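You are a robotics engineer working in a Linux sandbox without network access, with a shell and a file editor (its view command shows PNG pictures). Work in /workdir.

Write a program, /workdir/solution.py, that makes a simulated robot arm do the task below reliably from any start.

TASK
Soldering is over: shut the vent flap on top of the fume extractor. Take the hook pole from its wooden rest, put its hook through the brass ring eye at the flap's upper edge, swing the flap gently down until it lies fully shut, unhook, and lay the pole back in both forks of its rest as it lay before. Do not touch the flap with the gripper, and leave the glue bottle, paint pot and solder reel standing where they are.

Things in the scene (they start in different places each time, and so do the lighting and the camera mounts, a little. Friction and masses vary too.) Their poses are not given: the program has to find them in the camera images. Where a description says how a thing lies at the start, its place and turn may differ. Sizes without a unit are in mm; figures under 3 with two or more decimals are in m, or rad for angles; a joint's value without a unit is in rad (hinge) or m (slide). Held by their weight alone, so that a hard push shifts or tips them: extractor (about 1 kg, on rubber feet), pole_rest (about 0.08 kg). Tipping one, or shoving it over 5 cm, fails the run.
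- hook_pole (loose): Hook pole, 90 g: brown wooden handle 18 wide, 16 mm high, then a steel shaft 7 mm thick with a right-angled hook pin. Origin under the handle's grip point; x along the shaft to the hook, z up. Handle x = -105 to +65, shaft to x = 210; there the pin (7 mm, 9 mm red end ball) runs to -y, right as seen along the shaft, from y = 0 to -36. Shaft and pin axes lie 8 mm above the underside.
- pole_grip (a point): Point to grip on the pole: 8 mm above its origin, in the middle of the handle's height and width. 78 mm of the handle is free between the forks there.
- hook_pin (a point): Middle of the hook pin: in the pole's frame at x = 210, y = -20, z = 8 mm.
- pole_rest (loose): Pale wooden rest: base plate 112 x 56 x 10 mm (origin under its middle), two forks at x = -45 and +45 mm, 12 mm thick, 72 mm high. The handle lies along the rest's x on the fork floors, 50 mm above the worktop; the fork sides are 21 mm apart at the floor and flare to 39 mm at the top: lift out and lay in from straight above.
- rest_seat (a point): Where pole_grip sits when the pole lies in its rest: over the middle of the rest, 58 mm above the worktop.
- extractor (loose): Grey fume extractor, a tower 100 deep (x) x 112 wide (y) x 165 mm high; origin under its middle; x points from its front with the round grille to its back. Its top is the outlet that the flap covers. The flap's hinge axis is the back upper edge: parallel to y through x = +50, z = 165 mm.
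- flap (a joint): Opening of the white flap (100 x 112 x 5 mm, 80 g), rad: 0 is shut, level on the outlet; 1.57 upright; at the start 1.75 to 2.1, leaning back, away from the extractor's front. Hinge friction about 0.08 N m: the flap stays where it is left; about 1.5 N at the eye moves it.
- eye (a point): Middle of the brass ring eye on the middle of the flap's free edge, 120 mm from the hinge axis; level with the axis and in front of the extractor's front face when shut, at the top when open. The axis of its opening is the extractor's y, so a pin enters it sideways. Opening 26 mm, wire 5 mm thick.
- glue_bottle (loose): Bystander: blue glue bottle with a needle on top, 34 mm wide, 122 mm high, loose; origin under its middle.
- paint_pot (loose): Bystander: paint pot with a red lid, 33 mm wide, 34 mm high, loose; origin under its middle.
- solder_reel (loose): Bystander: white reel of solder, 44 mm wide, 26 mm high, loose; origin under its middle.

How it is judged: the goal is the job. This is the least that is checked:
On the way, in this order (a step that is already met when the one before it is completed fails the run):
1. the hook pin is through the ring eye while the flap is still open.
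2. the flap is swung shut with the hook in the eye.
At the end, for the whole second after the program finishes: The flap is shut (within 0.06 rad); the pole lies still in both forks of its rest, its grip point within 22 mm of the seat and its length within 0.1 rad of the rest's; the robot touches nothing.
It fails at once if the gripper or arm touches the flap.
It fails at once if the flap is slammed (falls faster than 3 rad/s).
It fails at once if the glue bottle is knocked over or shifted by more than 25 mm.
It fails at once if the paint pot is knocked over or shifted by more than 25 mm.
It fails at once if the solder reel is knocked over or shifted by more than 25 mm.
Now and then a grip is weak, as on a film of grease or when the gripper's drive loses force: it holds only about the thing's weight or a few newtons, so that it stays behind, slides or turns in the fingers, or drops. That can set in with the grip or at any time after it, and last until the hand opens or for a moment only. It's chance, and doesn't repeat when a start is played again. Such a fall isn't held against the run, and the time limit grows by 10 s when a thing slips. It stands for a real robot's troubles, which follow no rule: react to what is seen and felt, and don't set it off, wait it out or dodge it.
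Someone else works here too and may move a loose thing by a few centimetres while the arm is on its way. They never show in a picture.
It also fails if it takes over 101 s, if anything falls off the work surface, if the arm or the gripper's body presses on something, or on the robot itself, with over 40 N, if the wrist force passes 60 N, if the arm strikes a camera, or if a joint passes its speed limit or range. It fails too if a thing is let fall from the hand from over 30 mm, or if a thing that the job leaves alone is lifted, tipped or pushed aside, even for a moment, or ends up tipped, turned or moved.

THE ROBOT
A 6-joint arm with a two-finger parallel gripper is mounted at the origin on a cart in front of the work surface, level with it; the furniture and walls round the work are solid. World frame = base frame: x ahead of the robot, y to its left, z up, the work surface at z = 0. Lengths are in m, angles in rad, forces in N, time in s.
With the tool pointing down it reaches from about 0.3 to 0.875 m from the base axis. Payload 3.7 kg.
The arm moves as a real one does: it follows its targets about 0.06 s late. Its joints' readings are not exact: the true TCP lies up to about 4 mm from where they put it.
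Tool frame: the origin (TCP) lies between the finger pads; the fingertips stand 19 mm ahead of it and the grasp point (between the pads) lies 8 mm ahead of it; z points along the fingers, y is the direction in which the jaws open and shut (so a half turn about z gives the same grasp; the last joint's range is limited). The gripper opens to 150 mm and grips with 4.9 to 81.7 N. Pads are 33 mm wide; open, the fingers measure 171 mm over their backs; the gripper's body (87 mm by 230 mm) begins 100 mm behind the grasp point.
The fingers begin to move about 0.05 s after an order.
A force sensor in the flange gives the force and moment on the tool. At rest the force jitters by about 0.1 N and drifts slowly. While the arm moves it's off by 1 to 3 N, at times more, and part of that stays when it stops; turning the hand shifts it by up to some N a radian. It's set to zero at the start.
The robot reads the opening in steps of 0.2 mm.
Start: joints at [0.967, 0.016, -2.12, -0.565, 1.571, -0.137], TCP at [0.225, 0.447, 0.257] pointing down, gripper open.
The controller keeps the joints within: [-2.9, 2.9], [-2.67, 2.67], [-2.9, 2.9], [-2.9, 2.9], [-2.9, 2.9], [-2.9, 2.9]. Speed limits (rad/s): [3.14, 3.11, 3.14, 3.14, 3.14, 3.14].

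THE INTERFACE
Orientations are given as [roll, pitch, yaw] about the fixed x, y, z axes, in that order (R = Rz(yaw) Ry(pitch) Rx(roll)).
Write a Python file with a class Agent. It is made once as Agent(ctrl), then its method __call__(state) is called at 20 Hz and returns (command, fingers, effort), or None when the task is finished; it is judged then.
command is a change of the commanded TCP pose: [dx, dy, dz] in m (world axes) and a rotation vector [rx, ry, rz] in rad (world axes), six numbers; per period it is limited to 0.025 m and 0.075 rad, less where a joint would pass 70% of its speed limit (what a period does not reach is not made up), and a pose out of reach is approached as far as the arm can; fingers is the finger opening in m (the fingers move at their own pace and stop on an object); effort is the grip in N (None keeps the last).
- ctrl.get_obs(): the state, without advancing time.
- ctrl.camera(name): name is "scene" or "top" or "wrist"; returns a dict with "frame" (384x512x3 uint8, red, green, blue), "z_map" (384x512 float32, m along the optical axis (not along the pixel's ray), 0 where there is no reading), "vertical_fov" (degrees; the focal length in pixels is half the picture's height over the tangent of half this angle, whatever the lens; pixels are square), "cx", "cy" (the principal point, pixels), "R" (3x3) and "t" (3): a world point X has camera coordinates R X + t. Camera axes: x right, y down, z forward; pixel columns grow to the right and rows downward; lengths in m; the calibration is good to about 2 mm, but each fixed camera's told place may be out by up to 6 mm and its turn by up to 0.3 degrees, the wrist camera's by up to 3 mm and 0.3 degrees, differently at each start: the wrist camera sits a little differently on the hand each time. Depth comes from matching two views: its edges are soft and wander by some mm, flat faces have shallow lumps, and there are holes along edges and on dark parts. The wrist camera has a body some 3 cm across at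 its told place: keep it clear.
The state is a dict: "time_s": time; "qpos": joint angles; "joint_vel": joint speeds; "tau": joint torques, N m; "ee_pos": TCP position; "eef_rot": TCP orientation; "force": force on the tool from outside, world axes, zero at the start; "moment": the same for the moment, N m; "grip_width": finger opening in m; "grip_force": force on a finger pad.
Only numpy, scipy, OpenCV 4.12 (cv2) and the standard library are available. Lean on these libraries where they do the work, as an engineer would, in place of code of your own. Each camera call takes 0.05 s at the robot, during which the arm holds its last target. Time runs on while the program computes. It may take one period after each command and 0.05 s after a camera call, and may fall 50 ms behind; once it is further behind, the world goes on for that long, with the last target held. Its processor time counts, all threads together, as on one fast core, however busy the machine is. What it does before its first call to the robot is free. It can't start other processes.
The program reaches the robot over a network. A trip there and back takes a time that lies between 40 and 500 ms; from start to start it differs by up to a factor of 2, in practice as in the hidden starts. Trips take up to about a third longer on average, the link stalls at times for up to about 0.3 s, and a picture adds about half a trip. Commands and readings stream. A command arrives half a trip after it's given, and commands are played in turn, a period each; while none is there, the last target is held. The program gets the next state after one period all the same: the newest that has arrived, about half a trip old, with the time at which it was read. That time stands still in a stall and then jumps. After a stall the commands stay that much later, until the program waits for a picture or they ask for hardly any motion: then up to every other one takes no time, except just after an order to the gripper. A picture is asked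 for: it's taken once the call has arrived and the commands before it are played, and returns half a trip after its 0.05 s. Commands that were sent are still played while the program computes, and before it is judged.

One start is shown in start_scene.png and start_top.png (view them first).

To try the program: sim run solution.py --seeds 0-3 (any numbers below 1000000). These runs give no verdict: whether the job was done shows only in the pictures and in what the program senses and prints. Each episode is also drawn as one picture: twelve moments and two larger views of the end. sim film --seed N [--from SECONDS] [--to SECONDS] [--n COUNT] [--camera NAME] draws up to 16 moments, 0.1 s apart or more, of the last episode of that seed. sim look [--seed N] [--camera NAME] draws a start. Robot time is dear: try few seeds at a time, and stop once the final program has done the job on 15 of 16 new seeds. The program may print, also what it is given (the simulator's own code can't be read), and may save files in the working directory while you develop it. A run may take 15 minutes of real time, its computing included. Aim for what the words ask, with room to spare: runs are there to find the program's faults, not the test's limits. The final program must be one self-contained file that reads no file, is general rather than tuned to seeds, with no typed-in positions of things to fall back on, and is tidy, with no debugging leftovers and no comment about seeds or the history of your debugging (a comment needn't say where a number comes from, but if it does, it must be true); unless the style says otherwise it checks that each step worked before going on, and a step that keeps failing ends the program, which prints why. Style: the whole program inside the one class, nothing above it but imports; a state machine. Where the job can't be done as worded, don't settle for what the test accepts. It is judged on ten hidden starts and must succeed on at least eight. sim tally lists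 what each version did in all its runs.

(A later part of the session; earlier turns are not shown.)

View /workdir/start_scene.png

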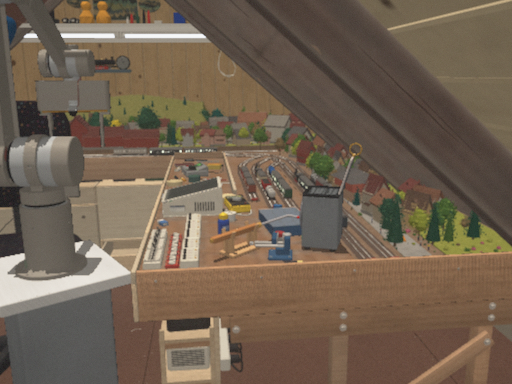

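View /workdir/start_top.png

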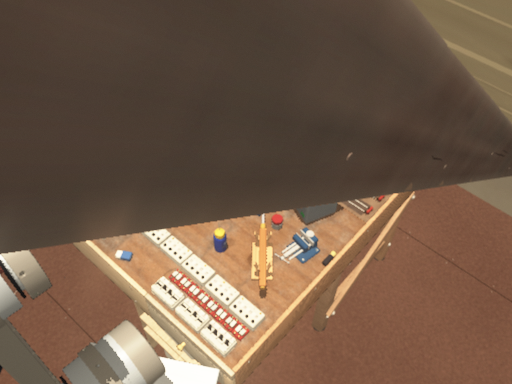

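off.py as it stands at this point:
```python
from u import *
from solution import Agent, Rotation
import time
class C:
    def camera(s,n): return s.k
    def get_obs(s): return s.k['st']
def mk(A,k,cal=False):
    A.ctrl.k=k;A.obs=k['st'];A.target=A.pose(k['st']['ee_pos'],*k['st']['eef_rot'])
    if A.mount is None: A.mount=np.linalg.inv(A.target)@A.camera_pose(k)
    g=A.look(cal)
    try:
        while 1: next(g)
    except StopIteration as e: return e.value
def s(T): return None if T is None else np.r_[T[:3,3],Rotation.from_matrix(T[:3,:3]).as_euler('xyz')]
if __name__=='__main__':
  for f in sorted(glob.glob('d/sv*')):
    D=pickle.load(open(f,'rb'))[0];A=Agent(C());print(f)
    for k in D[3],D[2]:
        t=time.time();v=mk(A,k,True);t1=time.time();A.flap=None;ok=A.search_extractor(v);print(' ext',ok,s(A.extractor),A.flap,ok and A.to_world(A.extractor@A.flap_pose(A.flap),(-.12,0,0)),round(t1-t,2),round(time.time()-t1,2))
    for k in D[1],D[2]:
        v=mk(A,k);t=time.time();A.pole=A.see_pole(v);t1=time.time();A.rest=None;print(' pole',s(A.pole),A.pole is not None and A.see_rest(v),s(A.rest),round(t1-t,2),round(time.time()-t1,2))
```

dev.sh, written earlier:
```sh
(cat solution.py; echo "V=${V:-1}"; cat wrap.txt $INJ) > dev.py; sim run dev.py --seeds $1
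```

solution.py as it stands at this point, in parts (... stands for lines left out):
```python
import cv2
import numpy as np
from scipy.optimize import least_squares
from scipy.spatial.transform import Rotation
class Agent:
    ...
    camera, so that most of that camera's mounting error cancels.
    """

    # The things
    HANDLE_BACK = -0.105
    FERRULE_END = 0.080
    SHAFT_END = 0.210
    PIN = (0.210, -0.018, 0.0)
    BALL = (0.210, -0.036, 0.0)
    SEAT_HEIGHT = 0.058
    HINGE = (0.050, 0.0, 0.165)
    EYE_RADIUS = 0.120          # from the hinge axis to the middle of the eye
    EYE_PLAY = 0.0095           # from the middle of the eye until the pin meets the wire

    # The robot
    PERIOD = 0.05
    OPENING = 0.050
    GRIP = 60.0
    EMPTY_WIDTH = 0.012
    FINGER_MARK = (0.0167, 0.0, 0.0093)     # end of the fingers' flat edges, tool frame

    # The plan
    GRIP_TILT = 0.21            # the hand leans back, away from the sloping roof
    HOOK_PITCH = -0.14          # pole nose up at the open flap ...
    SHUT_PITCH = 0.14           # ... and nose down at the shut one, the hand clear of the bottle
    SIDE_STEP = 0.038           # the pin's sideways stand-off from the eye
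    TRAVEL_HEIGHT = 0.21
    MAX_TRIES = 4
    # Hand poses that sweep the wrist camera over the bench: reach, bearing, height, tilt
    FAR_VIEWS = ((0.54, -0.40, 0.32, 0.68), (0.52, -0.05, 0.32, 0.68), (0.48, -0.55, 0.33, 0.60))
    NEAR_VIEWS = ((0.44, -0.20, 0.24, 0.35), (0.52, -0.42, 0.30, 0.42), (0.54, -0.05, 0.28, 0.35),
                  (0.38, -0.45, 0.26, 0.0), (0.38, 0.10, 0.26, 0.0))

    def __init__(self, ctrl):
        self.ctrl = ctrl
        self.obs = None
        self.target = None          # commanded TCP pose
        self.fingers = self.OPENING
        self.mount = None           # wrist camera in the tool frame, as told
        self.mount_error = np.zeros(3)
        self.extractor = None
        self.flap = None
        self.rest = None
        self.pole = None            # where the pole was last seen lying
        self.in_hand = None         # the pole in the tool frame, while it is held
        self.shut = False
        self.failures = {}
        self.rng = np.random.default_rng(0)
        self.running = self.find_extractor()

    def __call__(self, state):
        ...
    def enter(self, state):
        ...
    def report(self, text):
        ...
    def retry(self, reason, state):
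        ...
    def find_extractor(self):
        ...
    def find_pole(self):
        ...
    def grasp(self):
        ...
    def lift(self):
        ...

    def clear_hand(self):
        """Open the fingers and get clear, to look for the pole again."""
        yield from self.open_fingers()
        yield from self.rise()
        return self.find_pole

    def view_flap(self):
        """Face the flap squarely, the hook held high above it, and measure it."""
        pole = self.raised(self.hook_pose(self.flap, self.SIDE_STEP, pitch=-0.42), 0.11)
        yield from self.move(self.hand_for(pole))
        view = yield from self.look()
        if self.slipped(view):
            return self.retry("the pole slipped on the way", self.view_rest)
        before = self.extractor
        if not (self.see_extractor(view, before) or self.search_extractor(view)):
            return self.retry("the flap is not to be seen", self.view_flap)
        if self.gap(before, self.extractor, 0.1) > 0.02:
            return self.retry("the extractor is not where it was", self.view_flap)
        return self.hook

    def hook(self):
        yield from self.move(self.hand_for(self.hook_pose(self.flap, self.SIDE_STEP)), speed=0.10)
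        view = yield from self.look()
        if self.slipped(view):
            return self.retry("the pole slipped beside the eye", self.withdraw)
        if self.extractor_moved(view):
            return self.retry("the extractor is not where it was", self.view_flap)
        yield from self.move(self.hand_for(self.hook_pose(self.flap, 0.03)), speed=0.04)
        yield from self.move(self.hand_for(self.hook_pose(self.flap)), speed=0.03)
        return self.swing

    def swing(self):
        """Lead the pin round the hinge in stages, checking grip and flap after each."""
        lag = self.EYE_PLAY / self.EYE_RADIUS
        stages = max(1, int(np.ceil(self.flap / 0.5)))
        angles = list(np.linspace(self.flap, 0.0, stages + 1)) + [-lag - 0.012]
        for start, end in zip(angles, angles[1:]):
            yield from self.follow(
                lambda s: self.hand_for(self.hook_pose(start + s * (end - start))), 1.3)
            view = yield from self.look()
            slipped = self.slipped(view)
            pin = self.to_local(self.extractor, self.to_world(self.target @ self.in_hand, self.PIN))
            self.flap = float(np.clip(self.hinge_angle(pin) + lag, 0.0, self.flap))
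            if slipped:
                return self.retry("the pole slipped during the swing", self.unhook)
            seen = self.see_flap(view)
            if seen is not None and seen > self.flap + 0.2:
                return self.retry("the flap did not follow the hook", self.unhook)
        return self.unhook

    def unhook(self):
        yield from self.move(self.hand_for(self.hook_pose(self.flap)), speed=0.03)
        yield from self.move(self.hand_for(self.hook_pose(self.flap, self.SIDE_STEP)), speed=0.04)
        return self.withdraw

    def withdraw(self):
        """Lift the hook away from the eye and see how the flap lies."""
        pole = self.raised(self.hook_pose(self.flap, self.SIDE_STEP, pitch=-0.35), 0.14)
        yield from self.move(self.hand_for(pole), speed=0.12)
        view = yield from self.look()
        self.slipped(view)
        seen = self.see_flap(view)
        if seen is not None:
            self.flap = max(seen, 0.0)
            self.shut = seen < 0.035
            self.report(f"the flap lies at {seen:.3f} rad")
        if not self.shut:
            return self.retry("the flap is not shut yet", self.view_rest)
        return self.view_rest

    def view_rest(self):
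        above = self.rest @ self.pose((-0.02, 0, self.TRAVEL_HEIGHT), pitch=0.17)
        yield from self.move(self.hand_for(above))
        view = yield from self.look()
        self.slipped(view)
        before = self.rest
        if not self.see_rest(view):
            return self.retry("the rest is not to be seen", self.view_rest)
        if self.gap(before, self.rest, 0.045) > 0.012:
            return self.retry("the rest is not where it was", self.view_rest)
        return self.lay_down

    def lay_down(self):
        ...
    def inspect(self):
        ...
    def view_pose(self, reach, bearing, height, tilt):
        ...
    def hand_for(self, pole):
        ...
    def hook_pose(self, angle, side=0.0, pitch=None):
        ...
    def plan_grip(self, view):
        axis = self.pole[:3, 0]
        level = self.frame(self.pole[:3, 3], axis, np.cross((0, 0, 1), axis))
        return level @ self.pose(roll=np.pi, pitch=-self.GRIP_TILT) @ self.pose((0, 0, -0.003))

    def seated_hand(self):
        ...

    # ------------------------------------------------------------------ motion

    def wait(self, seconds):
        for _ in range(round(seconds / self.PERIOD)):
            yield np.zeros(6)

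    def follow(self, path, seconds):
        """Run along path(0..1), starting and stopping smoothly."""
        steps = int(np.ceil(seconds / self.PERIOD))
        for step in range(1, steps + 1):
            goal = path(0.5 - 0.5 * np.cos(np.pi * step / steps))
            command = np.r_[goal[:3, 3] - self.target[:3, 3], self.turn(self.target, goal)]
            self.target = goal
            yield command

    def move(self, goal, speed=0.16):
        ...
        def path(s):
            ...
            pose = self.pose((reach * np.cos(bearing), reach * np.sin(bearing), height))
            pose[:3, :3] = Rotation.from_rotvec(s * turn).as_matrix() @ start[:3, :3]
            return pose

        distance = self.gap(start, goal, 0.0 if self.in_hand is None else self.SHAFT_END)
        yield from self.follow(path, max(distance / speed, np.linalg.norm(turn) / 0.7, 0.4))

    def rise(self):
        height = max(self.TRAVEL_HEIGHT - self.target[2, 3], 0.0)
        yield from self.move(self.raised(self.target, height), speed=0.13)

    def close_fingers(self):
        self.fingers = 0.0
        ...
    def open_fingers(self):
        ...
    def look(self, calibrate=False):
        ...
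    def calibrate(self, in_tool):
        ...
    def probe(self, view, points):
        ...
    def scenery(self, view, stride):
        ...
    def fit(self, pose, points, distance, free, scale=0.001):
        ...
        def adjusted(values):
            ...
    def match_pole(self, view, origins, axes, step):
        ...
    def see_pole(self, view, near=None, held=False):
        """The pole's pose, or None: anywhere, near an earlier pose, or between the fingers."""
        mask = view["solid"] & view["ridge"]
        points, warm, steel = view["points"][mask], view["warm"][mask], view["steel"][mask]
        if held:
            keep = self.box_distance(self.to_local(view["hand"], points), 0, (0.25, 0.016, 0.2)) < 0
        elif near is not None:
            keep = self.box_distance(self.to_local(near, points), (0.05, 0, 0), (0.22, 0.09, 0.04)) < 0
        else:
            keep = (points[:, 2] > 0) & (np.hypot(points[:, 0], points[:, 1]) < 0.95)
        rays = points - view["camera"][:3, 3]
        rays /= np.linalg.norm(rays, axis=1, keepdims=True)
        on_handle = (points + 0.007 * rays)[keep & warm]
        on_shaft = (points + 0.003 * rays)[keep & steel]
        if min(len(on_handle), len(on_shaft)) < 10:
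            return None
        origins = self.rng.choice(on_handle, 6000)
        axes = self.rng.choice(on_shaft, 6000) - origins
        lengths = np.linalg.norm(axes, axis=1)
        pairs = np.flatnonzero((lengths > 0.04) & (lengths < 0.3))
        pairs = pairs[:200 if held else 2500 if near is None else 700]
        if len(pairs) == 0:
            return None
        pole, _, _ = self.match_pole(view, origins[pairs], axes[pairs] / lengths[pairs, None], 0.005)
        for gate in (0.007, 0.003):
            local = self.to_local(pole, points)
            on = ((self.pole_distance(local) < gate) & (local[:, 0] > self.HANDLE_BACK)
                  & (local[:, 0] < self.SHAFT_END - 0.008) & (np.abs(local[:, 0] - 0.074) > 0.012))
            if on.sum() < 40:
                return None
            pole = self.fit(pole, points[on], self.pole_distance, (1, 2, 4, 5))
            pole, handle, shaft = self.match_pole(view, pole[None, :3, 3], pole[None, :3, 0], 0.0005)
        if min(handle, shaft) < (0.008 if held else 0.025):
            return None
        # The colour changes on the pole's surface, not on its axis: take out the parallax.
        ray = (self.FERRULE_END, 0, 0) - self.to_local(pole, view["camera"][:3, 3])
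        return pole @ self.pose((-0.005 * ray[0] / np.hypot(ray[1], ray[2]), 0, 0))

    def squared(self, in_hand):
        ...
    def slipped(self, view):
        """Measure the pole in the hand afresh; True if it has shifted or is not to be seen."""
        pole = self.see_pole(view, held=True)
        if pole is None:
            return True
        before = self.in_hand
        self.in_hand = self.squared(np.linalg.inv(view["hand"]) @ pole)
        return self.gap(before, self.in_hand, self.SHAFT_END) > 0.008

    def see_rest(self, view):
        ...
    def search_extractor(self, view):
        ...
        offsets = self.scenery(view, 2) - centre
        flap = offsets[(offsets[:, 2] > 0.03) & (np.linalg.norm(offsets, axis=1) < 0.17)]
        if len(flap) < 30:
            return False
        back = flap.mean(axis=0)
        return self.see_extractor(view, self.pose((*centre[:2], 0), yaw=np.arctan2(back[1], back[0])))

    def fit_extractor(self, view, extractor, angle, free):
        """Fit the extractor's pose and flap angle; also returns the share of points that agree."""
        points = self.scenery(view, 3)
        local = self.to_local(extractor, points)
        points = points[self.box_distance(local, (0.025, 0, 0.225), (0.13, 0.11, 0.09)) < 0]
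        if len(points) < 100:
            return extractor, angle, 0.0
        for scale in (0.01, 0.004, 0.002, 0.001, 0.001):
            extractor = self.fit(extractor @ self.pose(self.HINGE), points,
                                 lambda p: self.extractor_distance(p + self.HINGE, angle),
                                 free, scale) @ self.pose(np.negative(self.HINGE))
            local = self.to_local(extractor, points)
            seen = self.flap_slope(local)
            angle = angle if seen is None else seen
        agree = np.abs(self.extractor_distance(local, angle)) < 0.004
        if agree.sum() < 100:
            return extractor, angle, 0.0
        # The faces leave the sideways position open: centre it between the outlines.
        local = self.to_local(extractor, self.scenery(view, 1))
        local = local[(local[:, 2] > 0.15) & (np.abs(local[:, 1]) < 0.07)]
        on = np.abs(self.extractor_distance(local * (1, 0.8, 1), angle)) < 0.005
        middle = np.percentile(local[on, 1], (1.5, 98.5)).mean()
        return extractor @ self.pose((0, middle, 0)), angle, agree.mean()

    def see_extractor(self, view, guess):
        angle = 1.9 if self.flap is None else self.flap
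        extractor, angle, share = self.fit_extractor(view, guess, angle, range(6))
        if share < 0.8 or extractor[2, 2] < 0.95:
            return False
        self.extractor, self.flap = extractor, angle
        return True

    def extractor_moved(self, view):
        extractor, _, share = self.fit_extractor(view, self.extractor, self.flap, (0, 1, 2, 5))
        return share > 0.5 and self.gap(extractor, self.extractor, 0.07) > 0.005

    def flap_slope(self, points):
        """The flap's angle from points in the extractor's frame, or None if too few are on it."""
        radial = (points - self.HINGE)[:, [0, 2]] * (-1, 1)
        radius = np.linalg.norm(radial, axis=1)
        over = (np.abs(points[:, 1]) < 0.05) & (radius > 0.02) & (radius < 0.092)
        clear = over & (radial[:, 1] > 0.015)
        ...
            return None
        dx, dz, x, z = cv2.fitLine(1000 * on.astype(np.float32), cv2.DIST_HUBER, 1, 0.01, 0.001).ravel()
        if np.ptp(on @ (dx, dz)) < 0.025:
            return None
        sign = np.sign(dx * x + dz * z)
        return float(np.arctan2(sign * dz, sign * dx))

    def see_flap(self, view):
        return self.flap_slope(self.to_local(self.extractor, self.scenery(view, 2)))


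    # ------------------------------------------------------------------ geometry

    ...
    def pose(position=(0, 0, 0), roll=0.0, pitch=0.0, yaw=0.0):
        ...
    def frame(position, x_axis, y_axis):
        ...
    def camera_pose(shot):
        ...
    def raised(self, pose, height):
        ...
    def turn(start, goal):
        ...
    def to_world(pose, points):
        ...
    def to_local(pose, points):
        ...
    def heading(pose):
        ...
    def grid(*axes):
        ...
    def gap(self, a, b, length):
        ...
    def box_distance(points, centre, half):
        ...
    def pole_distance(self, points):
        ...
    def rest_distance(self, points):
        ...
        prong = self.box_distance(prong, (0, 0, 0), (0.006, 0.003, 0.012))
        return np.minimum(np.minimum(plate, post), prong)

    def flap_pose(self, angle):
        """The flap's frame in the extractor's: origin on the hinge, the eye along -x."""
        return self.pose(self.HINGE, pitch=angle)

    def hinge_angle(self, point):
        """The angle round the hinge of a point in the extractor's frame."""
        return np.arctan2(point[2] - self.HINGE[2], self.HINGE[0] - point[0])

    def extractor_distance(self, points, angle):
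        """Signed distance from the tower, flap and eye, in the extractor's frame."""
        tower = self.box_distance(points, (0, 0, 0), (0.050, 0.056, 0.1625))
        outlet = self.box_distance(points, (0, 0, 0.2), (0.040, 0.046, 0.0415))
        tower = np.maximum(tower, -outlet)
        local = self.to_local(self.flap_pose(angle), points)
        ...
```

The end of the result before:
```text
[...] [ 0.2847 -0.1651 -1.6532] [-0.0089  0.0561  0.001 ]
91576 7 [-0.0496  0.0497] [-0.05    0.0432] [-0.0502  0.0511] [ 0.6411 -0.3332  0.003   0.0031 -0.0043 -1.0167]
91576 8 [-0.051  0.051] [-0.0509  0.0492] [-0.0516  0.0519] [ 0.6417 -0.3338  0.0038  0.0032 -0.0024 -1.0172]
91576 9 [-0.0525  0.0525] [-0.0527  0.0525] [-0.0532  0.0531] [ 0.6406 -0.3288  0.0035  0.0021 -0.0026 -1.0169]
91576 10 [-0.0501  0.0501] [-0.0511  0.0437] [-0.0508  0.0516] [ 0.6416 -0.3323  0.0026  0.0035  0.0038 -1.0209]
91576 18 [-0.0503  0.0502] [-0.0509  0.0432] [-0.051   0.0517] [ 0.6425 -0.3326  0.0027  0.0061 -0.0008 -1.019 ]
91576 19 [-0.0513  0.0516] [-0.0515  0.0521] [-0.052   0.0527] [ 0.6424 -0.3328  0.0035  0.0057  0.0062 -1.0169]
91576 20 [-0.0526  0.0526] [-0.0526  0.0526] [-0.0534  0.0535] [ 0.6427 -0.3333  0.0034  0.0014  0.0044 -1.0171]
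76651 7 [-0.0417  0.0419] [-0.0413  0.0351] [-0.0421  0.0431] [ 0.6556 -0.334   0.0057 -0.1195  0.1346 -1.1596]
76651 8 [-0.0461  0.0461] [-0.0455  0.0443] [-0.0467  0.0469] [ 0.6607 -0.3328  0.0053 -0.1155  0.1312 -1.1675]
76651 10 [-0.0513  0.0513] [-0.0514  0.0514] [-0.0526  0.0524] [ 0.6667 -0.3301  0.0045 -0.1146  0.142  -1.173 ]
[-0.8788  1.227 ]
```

```bash
cd /workdir; cat > ed.py <<'E'
import re
class Ed:
    def __init__(s): s.t=open('solution.py').read()
    def rep(s,a,b):
        assert s.t.count(a)==1,(s.t.count(a),a); s.t=s.t.replace(a,b)
    def fn(s,name,new):
        a=s.t.index('    def %s('%name); m=re.search(r'\n\n    (def |@|# ---)',s.t[a:]); b=a+m.start()
        s.t=s.t[:a]+new.strip('\n')+s.t[b:] if new else s.t[:a]+s.t[b+2:]
    def save(s): open('solution.py','w').write(s.t)
E
python3 - <<'E'
from ed import *
e=Ed()
e.rep('''        self.flap = None
''','''        self.leaning = None         # the extractor's pose before the hook drew it upright
        self.flap = None
''')
e.rep('''    HOOK_PITCH =''','''    GRIP_AT = 0.010             # along the handle, towards the pole's centre of mass
    HOOK_PITCH =''')
e.rep("PIN = (0.210, -0.018, 0.0)","PIN = (0.210, -0.017, 0.0)  # where the eye is to ride on the pin")
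e.fn('view_flap','''
    def view_flap(self):
        """Face the flap squarely, the hook held high above it, and measure it."""
        yield from self.move(self.hand_for(self.overlook_pose()))
        view = yield from self.look()
        if self.slipped(view):
            return self.retry("the grip gave way before hooking", self.view_rest)
        before = self.extractor
        if not (self.see_extractor(view, before) or self.search_extractor(view)):
            return self.retry("the flap is not to be seen", self.view_flap)
        if self.gap(before, self.extractor, 0.1) > 0.015:
            return self.retry("the extractor is not where it was", self.view_flap)
        return self.hook
''')
e.fn('hook','''
    def hook(self):
        """Bring the pin down beside the eye, check that all is as it was, and slide it in."""
        yield from self.move_hook(side=self.SIDE_STEP, out=0.035, speed=0.13)
        yield from self.move_hook(side=self.SIDE_STEP, speed=0.08)
        view = yield from self.look()
        if self.slipped(view):
            return self.retry("the grip gave way before hooking", self.withdraw)
        if self.flap > self.OUTLET_IN_VIEW:
            extractor, _, share = self.fit_extractor(view, self.extractor, self.flap, (0, 1, 2, 5))
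            if share < 0.8 or self.gap(extractor, self.extractor, 0.07) > 0.005:
                yield from self.move(self.raised(self.target, 0.06), speed=0.1)
                return self.retry("the extractor is not where it was", self.view_flap)
        yield from self.move_hook(speed=0.03)
        return self.stand_up if self.extractor[2, 2] < np.cos(0.04) else self.swing

    def stand_up(self):
        """A leaning extractor rocks onto its feet before its flap yields: follow the eye there."""
        self.leaning = self.extractor
        rock = np.cross(self.leaning[:3, 2], (0, 0, 1))

        def path(s):
            self.extractor = self.leaning.copy()
            self.extractor[:3, :3] = Rotation.from_rotvec(s * rock).as_matrix() @ self.leaning[:3, :3]
            return self.hand_for(self.hook_pose(self.flap - self.EYE_LAG * min(3 * s, 1.0)))

        yield from self.follow(path, 1.8)
        view = yield from self.look()
        self.see_extractor(view, self.extractor)
        if self.slipped(view):
            return self.retry("the grip gave way in the swing", self.unhook)
        return self.swing
''')
e.fn('swing','''
    def swing(self):
        """Lead the pin round the hinge in stages, checking grip and flap after each."""
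        stages = max(1, int(np.ceil(self.flap / 0.53)))
        for end in np.linspace(self.flap, 0.0, stages + 1)[1:]:
            yield from self.follow(self.arc_to(end), 1.4, until=self.weak_grip)
            view = yield from self.look()
            slipped = self.slipped(view)
            expected = float(np.clip(self.pin_angle() + self.EYE_LAG, 0.0, self.flap))
            self.flap = expected
            if slipped:
                return self.retry("the grip gave way in the swing", self.unhook)
            if expected > self.OUTLET_IN_VIEW:
                extractor, angle, share = self.fit_extractor(view, self.extractor, expected, range(6))
                hinge = self.pose(self.HINGE)
                if share > 0.8 and self.gap(extractor @ hinge, self.extractor @ hinge, -0.1) > 0.006:
                    self.extractor = extractor
                if share > 0.8 and angle > expected + 0.25:
                    return self.retry("the flap did not follow the hook", self.unhook)
        return self.press_home

    def press_home(self):
        """Creep on until the wrist feels the flap land on the outlet."""
        def moment():
            return np.dot(self.obs["moment"], self.extractor[:3, 1])

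        free = moment()
        yield from self.follow(self.arc_to(-self.EYE_LAG - 0.035), 3.2,
                               until=lambda: free - moment() > 0.4)
        self.flap = 0.0
        return self.unhook
''')
e.fn('unhook','''
    def unhook(self):
        yield from self.move_hook(speed=0.03)
        side = self.SIDE_STEP
        if self.leaning is not None:    # it may rock back, its eye following the hook
            eye = self.to_world(self.leaning @ self.flap_pose(self.flap), (-self.EYE_RADIUS, 0, 0))
            side += max(self.to_local(self.extractor, eye)[1], 0.0)
        yield from self.move_hook(side=side, speed=0.04)
        yield from self.move_hook(side=side, out=0.035, speed=0.08)
        return self.withdraw
''')
e.fn('withdraw','''
    def withdraw(self):
        """Lift the hook away from the eye and see how the flap lies."""
        yield from self.move(self.raised(self.target, 0.04), speed=0.12)
        yield from self.move(self.hand_for(self.overlook_pose()))
        view = yield from self.look()
        self.slipped(view)
        stances = [pose for pose in (self.extractor, self.leaning) if pose is not None]
        self.extractor = max(stances, key=lambda pose: self.stance_score(view, pose))
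        self.leaning = None
        seen = self.see_flap(view, self.extractor)
        if seen is not None:
            self.flap = max(seen, 0.0)
            self.shut = seen < 0.04
            self.report(f"the flap lies at {seen:.3f} rad")
        if not self.shut:
            return self.retry("the flap is not shut yet", self.view_rest)
        return self.view_rest
''')
e.rep("    EYE_PLAY = 0.0095           # from the middle of the eye until the pin meets the wire",
      "    EYE_LAG = 0.0095 / 0.120    # the flap trails the pin by the pin's play in the eye")
e.rep("    TRAVEL_HEIGHT =","    OUTLET_IN_VIEW = 1.25       # flap angle above which the camera sees the outlet while hooked\n    TRAVEL_HEIGHT =")
e.rep("self.pose((-0.02, 0, self.TRAVEL_HEIGHT), pitch=0.17)","self.pose((-0.02, 0.055, self.TRAVEL_HEIGHT), pitch=0.15)")
e.rep('''0.045) > 0.012:
            return self.retry("the rest is not where it was", self.view_rest)
''','''0.045) > 0.012:
            return self.retry("the rest is not where it was", self.view_rest)
''')
e.fn('hook_pose','''
    def pin_at(self, point, pitch):
        """The pole with its pin at a point of the extractor's frame, parallel to the hinge."""
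        across = self.extractor[:3, 1]
        level = self.frame(self.to_world(self.extractor, point), np.cross(across, (0, 0, 1)), across)
        return level @ self.pose(pitch=pitch) @ self.pose(np.negative(self.PIN))

    def overlook_pose(self):
        return self.pin_at((0.03, 0.0, 0.36), -0.42)

    def hook_pose(self, angle, side=0.0, out=0.0):
        """The pole with its pin in (or beside, or outside) the eye of a flap at this angle."""
        eye = self.to_world(self.flap_pose(angle), (-self.EYE_RADIUS - out, side, 0))
        return self.pin_at(eye, np.interp(angle, (0.0, 1.3), (self.SHUT_PITCH, self.HOOK_PITCH)))

    def pin_angle(self):
        """The angle round the hinge at which the pin now is."""
        pin = self.to_local(self.extractor, self.to_world(self.target @ self.in_hand, self.PIN))
        return np.arctan2(pin[2] - self.HINGE[2], self.HINGE[0] - pin[0])

    def arc_to(self, end):
        """The hand's path that takes the pin round the hinge, blending in from where it is."""
        start = self.pin_angle()
        error = np.linalg.inv(self.hand_for(self.hook_pose(start))) @ self.target
        turn = Rotation.from_matrix(error[:3, :3]).as_euler("xyz")

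        def path(s):
            left = max(1 - 2 * s, 0.0)
            hand = self.hand_for(self.hook_pose(start + s * (end - start)))
            return hand @ self.pose(left * error[:3, 3], *(left * turn))

        return path
''')
e.rep('''    def hinge_angle(self, point):
        """The angle round the hinge of a point in the extractor's frame."""
        return np.arctan2(point[2] - self.HINGE[2], self.HINGE[0] - point[0])

''','')
e.rep("level @ self.pose(roll=np.pi, pitch=-self.GRIP_TILT)","level @ self.pose((self.GRIP_AT, 0, 0), np.pi, -self.GRIP_TILT)")
e.rep('''    def follow(self, path, seconds):
        """Run along path(0..1), starting and stopping smoothly."""
        steps = int(np.ceil(seconds / self.PERIOD))
        for step in range(1, steps + 1):
''','''    def follow(self, path, seconds, until=None):
        """Run along path(0..1), starting and stopping smoothly, or until a condition holds."""
        steps = int(np.ceil(seconds / self.PERIOD))
        for step in range(1, steps + 1):
            if until is not None and until():
                return
''')
e.rep('''    def rise(self):''','''    def move_hook(self, speed, side=0.0, out=0.0):
        yield from self.move(self.hand_for(self.hook_pose(self.flap, side, out)), speed)

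    def weak_grip(self):
        return self.obs["grip_force"] < 0.75 * self.GRIP

    def rise(self):''')
e.rep("True if it has shifted or is not to be seen.","True if it is loose, has shifted or is not seen.")
e.rep("return self.gap(before, self.in_hand, self.SHAFT_END) > 0.008","return self.weak_grip() or self.gap(before, self.in_hand, self.SHAFT_END) > 0.008")
e.rep('''        pairs = pairs[:200 if held else 2500 if near is None else 700]
        if len(pairs) == 0:
            return None
        pole, _, _ = self.match_pole(view, origins[pairs], axes[pairs] / lengths[pairs, None], 0.005)
''','''        pairs = pairs[:2500 if near is None else 800]
        origins, axes = origins[pairs], axes[pairs] / lengths[pairs, None]
        if near is not None:
            origins, axes = np.vstack([origins, near[:3, 3]]), np.vstack([axes, near[:3, 0]])
        if len(origins) == 0:
            return None
        pole, _, _ = self.match_pole(view, origins, axes, 0.005)
''')
e.rep("self.see_pole(view, held=True)",'self.see_pole(view, near=view["hand"] @ self.in_hand, held=True)')
e.rep('''            seen = self.flap_slope(local)
''','''            seen = self.see_flap(view, extractor, points)
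''')
e.rep('''        # The faces leave the sideways position open: centre it between the outlines.
''','''        # The faces leave the sideways position open: centre it between the outlines, or go by
        # the right one alone where the pole hides the left.
''')
e.rep('''        middle = np.percentile(local[on, 1], (1.5, 98.5)).mean()
''','''        right, left = np.percentile(local[on, 1], (1.5, 98.5))
        middle = right + max(left - right, 0.103) / 2
''')
e.fn('extractor_moved','''
    def stance_score(self, view, extractor):
        """How many seen points lie on an extractor standing in this pose."""
        points = self.scenery(view, 2)
        angle = self.see_flap(view, extractor, points)
        local = self.to_local(extractor, points[points[:, 2] > 0.05])
        distance = self.extractor_distance(local, self.flap if angle is None else angle)
        return np.sum(np.abs(distance) < 0.003)
''')
e.fn('see_flap','')
e.fn('flap_slope','''
    def see_flap(self, view, extractor, points=None):
        """The flap's angle from the slope of its face, failing that from its eye; or None."""
        local = self.to_local(extractor, self.scenery(view, 2) if points is None else points)
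        radial = (local - self.HINGE)[:, [0, 2]] * (-1, 1)
        radius = np.linalg.norm(radial, axis=1)
        over = (np.abs(local[:, 1]) < 0.05) & (radius > 0.02) & (radius < 0.092)
        clear = over & (radial[:, 1] > 0.015)
        low = over & (radial[:, 1] > -0.002) & (np.abs(local[:, 1]) < 0.04) & (radius < 0.085)
        on = radial[clear if clear.sum() > 40 else low]
        if len(on) > 40:
            line = cv2.fitLine(1000 * on.astype(np.float32), cv2.DIST_HUBER, 1, 0.01, 0.001).ravel()
            direction = line[:2] * np.sign(line[:2] @ line[2:])
            if np.std(on @ direction) > 0.007:
                return float(np.arctan2(direction[1], direction[0]))
        turns = np.linspace(0, 2 * np.pi, 24, endpoint=False)
        ring = 0.0155 * np.column_stack([np.cos(turns), 0 * turns, np.sin(turns)])
        marks = np.vstack([ring - (self.EYE_RADIUS, 0, 0),
                           self.grid((-0.1,), np.linspace(-0.05, 0.05, 12), (0.0,))])
        angles = np.arange(0.3, 1.6, 0.01)
        marks = np.array([self.to_world(extractor @ self.flap_pose(a), marks) for a in angles])
        score = np.sum(np.abs(self.probe(view, marks)[1]) < 0.007, axis=1)
        return float(np.median(angles[score >= 0.7 * score.max()])) if score.max() >= 6 else None
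''')
e.save()
w=open('wrap.txt').read();a=w.index('    def see_flap');b=w.index('    def fit_ex');open('wrap.txt','w').write(w[:a]+w[b:])
E
python3 off.py | grep ext; sh dev.sh 0-2
```

```text
 ext True [ 0.6438 -0.3339  0.0018  0.0027 -0.0245 -0.9724] 1.8212974071502686 [ 0.6842 -0.3945  0.2849] 0.03 0.1
 ext True [ 0.6434 -0.3335  0.0022  0.0074 -0.0227 -0.9721] 1.809758186340332 [ 0.6823 -0.3941  0.2855] 0.02 0.08
 ext True [ 0.6636 -0.332   0.0038 -0.1146  0.1277 -1.1702] 2.048668146133423 [ 0.7463 -0.4476  0.258 ] 0.02 0.1
 ext True [ 0.6607 -0.333   0.0047 -0.1227  0.1196 -1.1676] 2.0745644569396973 [ 0.7457 -0.448   0.2579] 0.02 0.07
 ext True [ 0.6482 -0.3284  0.0039  0.0041 -0.0054 -1.1524] 1.9630029201507568 [ 0.6855 -0.415   0.2804] 0.02 0.08
 ext True [ 0.6472 -0.3309  0.0036  0.0011 -0.0137 -1.1485] 1.9700554609298706 [ 0.685  -0.4157  0.2804] 0.02 0.09
 ext True [ 0.6599 -0.341   0.0021 -0.0007 -0.0163 -0.8298] 2.0606229305267334 [ 0.7289 -0.4161  0.2747] 0.02 0.09
 ext True [ 0.6586 -0.3403  0.0025  0.0002 -0.01   -0.8293] 2.0463361740112305 [ 0.7276 -0.4157  0.2753] 0.02 0.06
 ext True [ 0.6425 -0.3331  0.0021  0.004  -0.0025 -1.0204] 2.067955255508423 [ 0.6973 -0.4245  0.2728] 0.02 0.1
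 ext True [ 0.6414 -0.3319  0.0015  0.0049  0.0138 -1.0138] 2.032553195953369 [ 0.6969 -0.4236  0.2725] 0.02 0.1
seed 0: ran (46.22 s, 1.29 s of it while the program computed)
  peaks (forces smoothed over 0.04 s; joint_speed as a share of its limit): {'wrist_N': 11.35, 'joint_speed': 0.33}
  printed:
       ext [ 0.663  -0.3323  0.0047 -0.1126  0.1236 -1.1646] [2.0635 0.9836] [ 0.7459 -0.4481  0.2585]
      3.6 s: > find_pole
       pole [ 0.4807 -0.1059  0.0619  0.     -0.0018  0.0271]
      5.5 s: > grasp
       pole [ 0.4862 -0.1083  0.0621  0.     -0.0014  0.026 ]
       rest True [ 0.4855 -0.1078  0.0043  0.      0.      0.0293]
       pole [ 0.4863 -0.1085  0.0621  0.     -0.0017  0.0221]
       pole [ 0.4858 -0.1085  0.0621  0.     -0.0023  0.0201]
     11.2 s: > lift
       pole None
       held True [-0.0102 -0.      0.0008] [0.1952 0.0174 0.0445] w 0.0178 60.0 F [6.4 5.9 0.7] [-0.2  -0.05  0.09]
     13.0 s: the pole did not come up with the hand
     13.0 s: > clear_hand
     14.7 s: > find_pole
       pole [ 0.4819 -0.1075  0.0619  0.     -0.0012  0.0385]
     16.1 s: > grasp
       pole [ 0.4863 -0.1066  0.0621 -0.     -0.0017  0.0245]
       rest True [ 0.4867 -0.1081  0.0042  0.      0.      0.0324]
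       pole [ 0.4865 -0.1075  0.0621  0.     -0.0022  0.0191]
       pole [ 0.4859 -0.108   0.0621  0.     -0.0023  0.0224]
     21.6 s: > lift
       pole None
       held True [-0.0104  0.0005  0.0008] [0.195  0.0168 0.0446] w 0.0178 60.0 F [7.2 5.9 1. ] [-0.22 -0.04  0.06]
     23.4 s: the pole did not come up with the hand
     23.4 s: > clear_hand
     25.5 s: > find_pole
       pole [ 0.4868 -0.1049  0.0619 -0.     -0.0012  0.0159]
     26.8 s: > grasp
       pole [ 0.4859 -0.1067  0.0621  0.     -0.0015  0.0285]
       rest True [ 0.4872 -0.1089  0.0042  0.      0.      0.0311]
       pole [ 0.4868 -0.1063  0.0622  0.     -0.0016  0.0159]
       pole [ 0.487  -0.1069  0.0621  0.     -0.0024  0.0207]
     32.3 s: > lift
       pole None
       held True [-0.0097  0.0006  0.001 ] [0.1958 0.0166 0.0446] w 0.0178 60.0 F [6.8 6.1 1.1] [-0.22 -0.05  0.06]
     34.2 s: the pole did not come up with the hand
     34.2 s: > clear_hand
     35.9 s: > find_pole
       pole [ 0.4855 -0.1038  0.0619  0.     -0.0005  0.0158]
     37.2 s: > grasp
       pole [ 0.4868 -0.1046  0.0622  0.     -0.0016  0.0137]
       rest True [ 0.4885 -0.1073  0.0041  0.      0.      0.0274]
       pole [ 0.4869 -0.1048  0.0621  0.     -0.0017  0.012 ]
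       pole [ 0.487  -0.1055  0.0621 -0.     -0.0022  0.0162]
     42.7 s: > lift
       pole None
       held True [-0.0098  0.0008  0.0009] [0.1957 0.0169 0.0446] w 0.0178 60.0 F [6.9 6.4 0.8] [-0.23 -0.05  0.07]
     44.5 s: giving up: the pole did not come up with the hand (4 times)
     44.5 s: > 
    /workdir/d/run_76651.pkl
seed 1: ran (43.16 s, 1.35 s of it while the program computed)
  peaks (forces smoothed over 0.04 s; joint_speed as a share of its limit): {'wrist_N': 8.82, 'joint_speed': 0.33}
  printed:
       ext [ 0.6414 -0.3334  0.0028  0.0022 -0.0005 -1.0201] [2.0607 0.9916] [ 0.6965 -0.4244  0.2737]
      3.4 s: > find_pole
       pole [ 0.4935 -0.0983  0.061   0.      0.0002 -0.2632]
      5.3 s: > grasp
       pole [ 0.4942 -0.0977  0.0618  0.     -0.0007 -0.2669]
       rest True [ 0.4935 -0.0973  0.0035  0.      0.     -0.27  ]
       pole [ 0.4948 -0.0981  0.0625  0.     -0.0007 -0.2652]
       pole [ 0.4951 -0.0983  0.0629  0.     -0.0017 -0.2658]
     10.5 s: > lift
       pole None
       held True [-0.0094  0.0001  0.0006] [0.196  0.0172 0.0441] w 0.0178 60.0 F [-8.3  1.6 -0.2] [-0.02 -0.3   0.05]
     12.2 s: the pole did not come up with the hand
     12.2 s: > clear_hand
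     13.8 s: > find_pole
       pole [ 0.4933 -0.0964  0.0609  0.     -0.0002 -0.2553]
     15.0 s: > grasp
       pole [ 0.4953 -0.097   0.0618  0.     -0.0007 -0.2632]
       rest True [ 0.494  -0.0974  0.0034  0.      0.     -0.2683]
       pole [ 0.4952 -0.0975  0.0624  0.     -0.0009 -0.262 ]
       pole [ 0.4954 -0.0976  0.0629 -0.     -0.0014 -0.2613]
     20.2 s: > lift
       held True [-0.0145 -0.0007  0.021 ] [0.1908 0.0162 0.0653] w 0.0178 3.1 F [-8.1  1.4 -1.4] [-0.09 -0.24  0.06]
     21.9 s: the pole did not come up with the hand
     21.9 s: > clear_hand
     23.6 s: > find_pole
       pole [ 0.4923 -0.0959  0.0609  0.     -0.0004 -0.2495]
     24.9 s: > grasp
       pole [ 0.4953 -0.0968  0.0618  0.     -0.0004 -0.2578]
       rest True [ 0.4943 -0.0976  0.0034  0.      0.     -0.2721]
       pole [ 0.4952 -0.0966  0.0625  0.     -0.0014 -0.2593]
       pole [ 0.496  -0.097   0.0629  0.     -0.0009 -0.2578]
     30.0 s: > lift
       pole None
       held True [-0.0089  0.0002  0.0006] [0.1965 0.0169 0.0445] w 0.0178 60.0 F [-8.4  1.5  0.2] [-0.03 -0.31  0.07]
     31.6 s: the pole did not come up with the hand
     31.6 s: > clear_hand
     33.3 s: > find_pole
       pole [ 0.4957 -0.0955  0.0609  0.     -0.0003 -0.2619]
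     34.6 s: > grasp
       pole [ 0.4966 -0.0958  0.0618  0.     -0.0006 -0.2589]
       rest True [ 0.4953 -0.0972  0.0035  0.      0.     -0.2559]
       pole [ 0.4965 -0.0954  0.0625  0.     -0.0013 -0.2626]
       pole [ 0.4965 -0.0961  0.0629  0.     -0.0005 -0.2566]
     39.7 s: > lift
       pole None
       held True [-0.0094  0.0007  0.0006] [0.196  0.0165 0.0445] w 0.0178 60.0 F [-8.3  1.1  0.1] [-0.03 -0.3   0.06]
     41.5 s: giving up: the pole did not come up with the hand (4 times)
     41.5 s: > 
    /workdir/d/run_91576.pkl
seed 2: ran (92.99 s, 3.14 s of it while the program computed)
  peaks (forces smoothed over 0.04 s; joint_speed as a share of its limit): {'wrist_N': 9.19, 'joint_speed': 0.67}
  printed:
       ext [ 0.6485 -0.3306  0.0035  0.0013 -0.016  -1.1461] [1.9788 0.9931] [ 0.6866 -0.4157  0.2802]
      3.5 s: > find_pole
       pole [ 0.5093 -0.0709  0.0612  0.     -0.0026 -0.1311]
      5.4 s: > grasp
       pole [ 0.5126 -0.0708  0.0612  0.     -0.0023 -0.1381]
       rest True [ 0.5136 -0.0702  0.0034  0.      0.     -0.1445]
       pole [ 0.513  -0.0709  0.0612  0.     -0.0029 -0.1383]
       pole [ 0.513  -0.0703  0.0611  0.     -0.0026 -0.1416]
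     10.8 s: > lift
       pole None
       held True [-0.0099 -0.0005  0.001 ] [0.1955 0.0172 0.0448] w 0.0178 60.0 F [-1.8  1.9  0.3] [-0.01 -0.27  0.03]
     12.5 s: the pole did not come up with the hand
     12.5 s: > clear_hand
     14.3 s: > find_pole
       pole [ 0.5086 -0.0698  0.0612  0.     -0.0028 -0.1334]
     15.8 s: > grasp
       pole [ 0.5135 -0.0701  0.0612  0.     -0.0022 -0.1408]
       rest True [ 0.5137 -0.0709  0.0034  0.      0.     -0.1346]
       pole [ 0.5133 -0.0709  0.0612  0.     -0.0026 -0.1355]
       pole [ 0.5134 -0.0704  0.0611  0.     -0.0028 -0.1394]
     21.3 s: > lift
       held False [-0.0099 -0.0003  0.0004] [0.1954 0.0172 0.044 ] w 0.0178 60.0 F [-2.5  2.2  0.6] [-0.01 -0.26  0.03]
     23.6 s: > view_flap
       held False [-0.0097 -0.      0.0005] [0.1958 0.017  0.0441] w 0.0178 60.0 F [-2.4  3.6 -0.3] [ 0.   -0.74  0.03]
       ext [ 0.6502 -0.3298  0.003   0.002  -0.0178 -1.1498] [1.9826 0.9968] [ 0.6878 -0.415   0.2796]
     26.2 s: > hook
       held False [-0.0097 -0.0003  0.0005] [0.1957 0.0171 0.044 ] w 0.0178 60.0 F [-1.8  3.8  0.6] [ 0.01 -0.4   0.02]
       ext [ 0.6502 -0.3298  0.0031  0.002  -0.0178 -1.1552] [1.9846 0.9974] [ 0.6874 -0.4154  0.2797]
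     30.0 s: > swing
       pole None
       held True [-0.0097 -0.0003  0.0005] [0.1957 0.0171 0.044 ] w 0.0178 60.0 F [-1.5  3.9  0.8] [ 0.01 -0.35  0.02]
     32.3 s: the grip gave way in the swing
     32.3 s: > unhook
     34.1 s: > withdraw
       held False [-0.0099 -0.0003  0.0005] [0.1955 0.0173 0.044 ] w 0.0178 60.0 F [-2.6  3.3 -0.1] [-0.   -0.74  0.02]
     35.8 s: the flap lies at 1.558 rad
     35.8 s: the flap is not shut yet
     35.8 s: > view_rest
       pole None
       held True [-0.0099 -0.0003  0.0005] [0.1955 0.0173 0.044 ] w 0.0178 60.0 F [-2.   2.3  0.7] [-0.02 -0.05  0.02]
       rest True [ 0.5131 -0.0695  0.0034  0.      0.     -0.138 ]
     38.7 s: > lay_down
       pole None
       held True [-0.0099 -0.0003  0.0005] [0.1955 0.0173 0.044 ] w 0.0178 60.0 F [-3.1  1.1  0.5] [-0.01 -0.24  0.04]
       rest True [ 0.5123 -0.0738  0.0034  0.      0.     -0.0697]
     43.6 s: > inspect
       pole [ 0.5125 -0.0705  0.0612  0.     -0.0026 -0.1371]
       rest True [ 0.5133 -0.0703  0.0033  0.      0.     -0.1413]
     44.4 s: > grasp
       pole [ 0.5127 -0.0717  0.0613  0.     -0.0017 -0.1335]
       rest True [ 0.5134 -0.0704  0.0034  0.      0.     -0.1367]
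       pole [ 0.513  -0.0715  0.0611  0.     -0.0029 -0.1347]
       pole [ 0.5124 -0.0709  0.0611 -0.     -0.0027 -0.1394]
     49.8 s: > lift
       pole None
       held True [-0.0104 -0.0006  0.0008] [0.1949 0.0174 0.0446] w 0.0178 60.0 F [-2.5  1.4  0.6] [-0.01 -0.26  0.02]
     51.5 s: the pole did not come up with the hand
     51.5 s: > clear_hand
     53.2 s: > find_pole
       pole [ 0.5107 -0.0722  0.0612  0.     -0.0017 -0.1355]
     54.7 s: > grasp
       pole [ 0.5123 -0.0716  0.0612  0.     -0.0022 -0.1328]
       rest True [ 0.5138 -0.0706  0.0034  0.      0.     -0.1392]
       pole [ 0.5132 -0.0712  0.0611  0.     -0.0031 -0.1368]
       pole [ 0.5128 -0.0715  0.0611  0.     -0.0029 -0.1359]
     60.4 s: > lift
       held False [-0.01   -0.0001  0.0009] [0.1953 0.017  0.0449] w 0.0178 60.0 F [-2.5  2.   0.4] [-0.01 -0.24  0.02]
     62.6 s: > view_flap
       pole None
       held True [-0.01   -0.0001  0.0009] [0.1953 0.017  0.0449] w 0.0178 60.0 F [-2.6  3.6 -0.4] [ 0.01 -0.75  0.03]
     65.2 s: the grip gave way before hooking
     65.2 s: > view_rest
       pole None
       held True [-0.01   -0.0001  0.0009] [0.1953 0.017  0.0449] w 0.0178 60.0 F [-2.1  1.8  0.5] [-0.01 -0.04  0.03]
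       rest True [ 0.5134 -0.0704  0.0034  0.      0.     -0.1422]
     68.2 s: > lay_down
       pole None
       held True [-0.01   -0.0001  0.0009] [0.1953 0.017  0.0449] w 0.0178 60.0 F [-2.7  1.4  0.7] [-0.02 -0.25  0.04]
       rest True [ 0.5129 -0.0735  0.0036  0.      0.     -0.0823]
     73.1 s: > inspect
       pole [ 0.5122 -0.0696  0.0613 -0.     -0.0024 -0.1467]
       rest True [ 0.5142 -0.0707  0.0033  0.      0.     -0.1386]
     73.9 s: > grasp
       pole [ 0.5135 -0.0705  0.0612  0.     -0.0023 -0.144 ]
       rest True [ 0.5136 -0.0704  0.0034  0.      0.     -0.1408]
       pole [ 0.5129 -0.0706  0.0612 -0.     -0.0027 -0.1398]
       pole [ 0.513  -0.0706  0.0611  0.     -0.0029 -0.1437]
     79.2 s: > lift
       pole None
       held True [-0.0097 -0.0001  0.001 ] [0.1956 0.0178 0.0447] w 0.0178 60.0 F [-2.2  1.8  0.3] [-0.01 -0.25  0.02]
     80.9 s: the pole did not come up with the hand
     80.9 s: > clear_hand
     82.6 s: > find_pole
       pole [ 0.5107 -0.0702  0.0611  0.     -0.0032 -0.1354]
     84.0 s: > grasp
       pole [ 0.5137 -0.0696  0.0612  0.     -0.0023 -0.1485]
       rest True [ 0.5145 -0.0708  0.0033  0.      0.     -0.138 ]
       pole [ 0.5136 -0.0699  0.0612  0.     -0.0021 -0.1458]
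       pole [ 0.5136 -0.0701  0.0611 -0.     -0.003  -0.1435]
     89.5 s: > lift
       pole None
       held True [-0.0098  0.0002  0.001 ] [0.1957 0.0167 0.0446] w 0.0178 60.0 F [-2.   1.5  0.2] [-0.   -0.26  0.02]
     91.3 s: giving up: the pole did not come up with the hand (4 times)
     91.3 s: > 
    /workdir/d/run_1608.pkl
seed 0 drawn, picture: /workdir/pics/film_12_0.png
seed 1 drawn, picture: /workdir/pics/film_12_1.png
seed 2 drawn, picture: /workdir/pics/film_12_2.png
3 run
```

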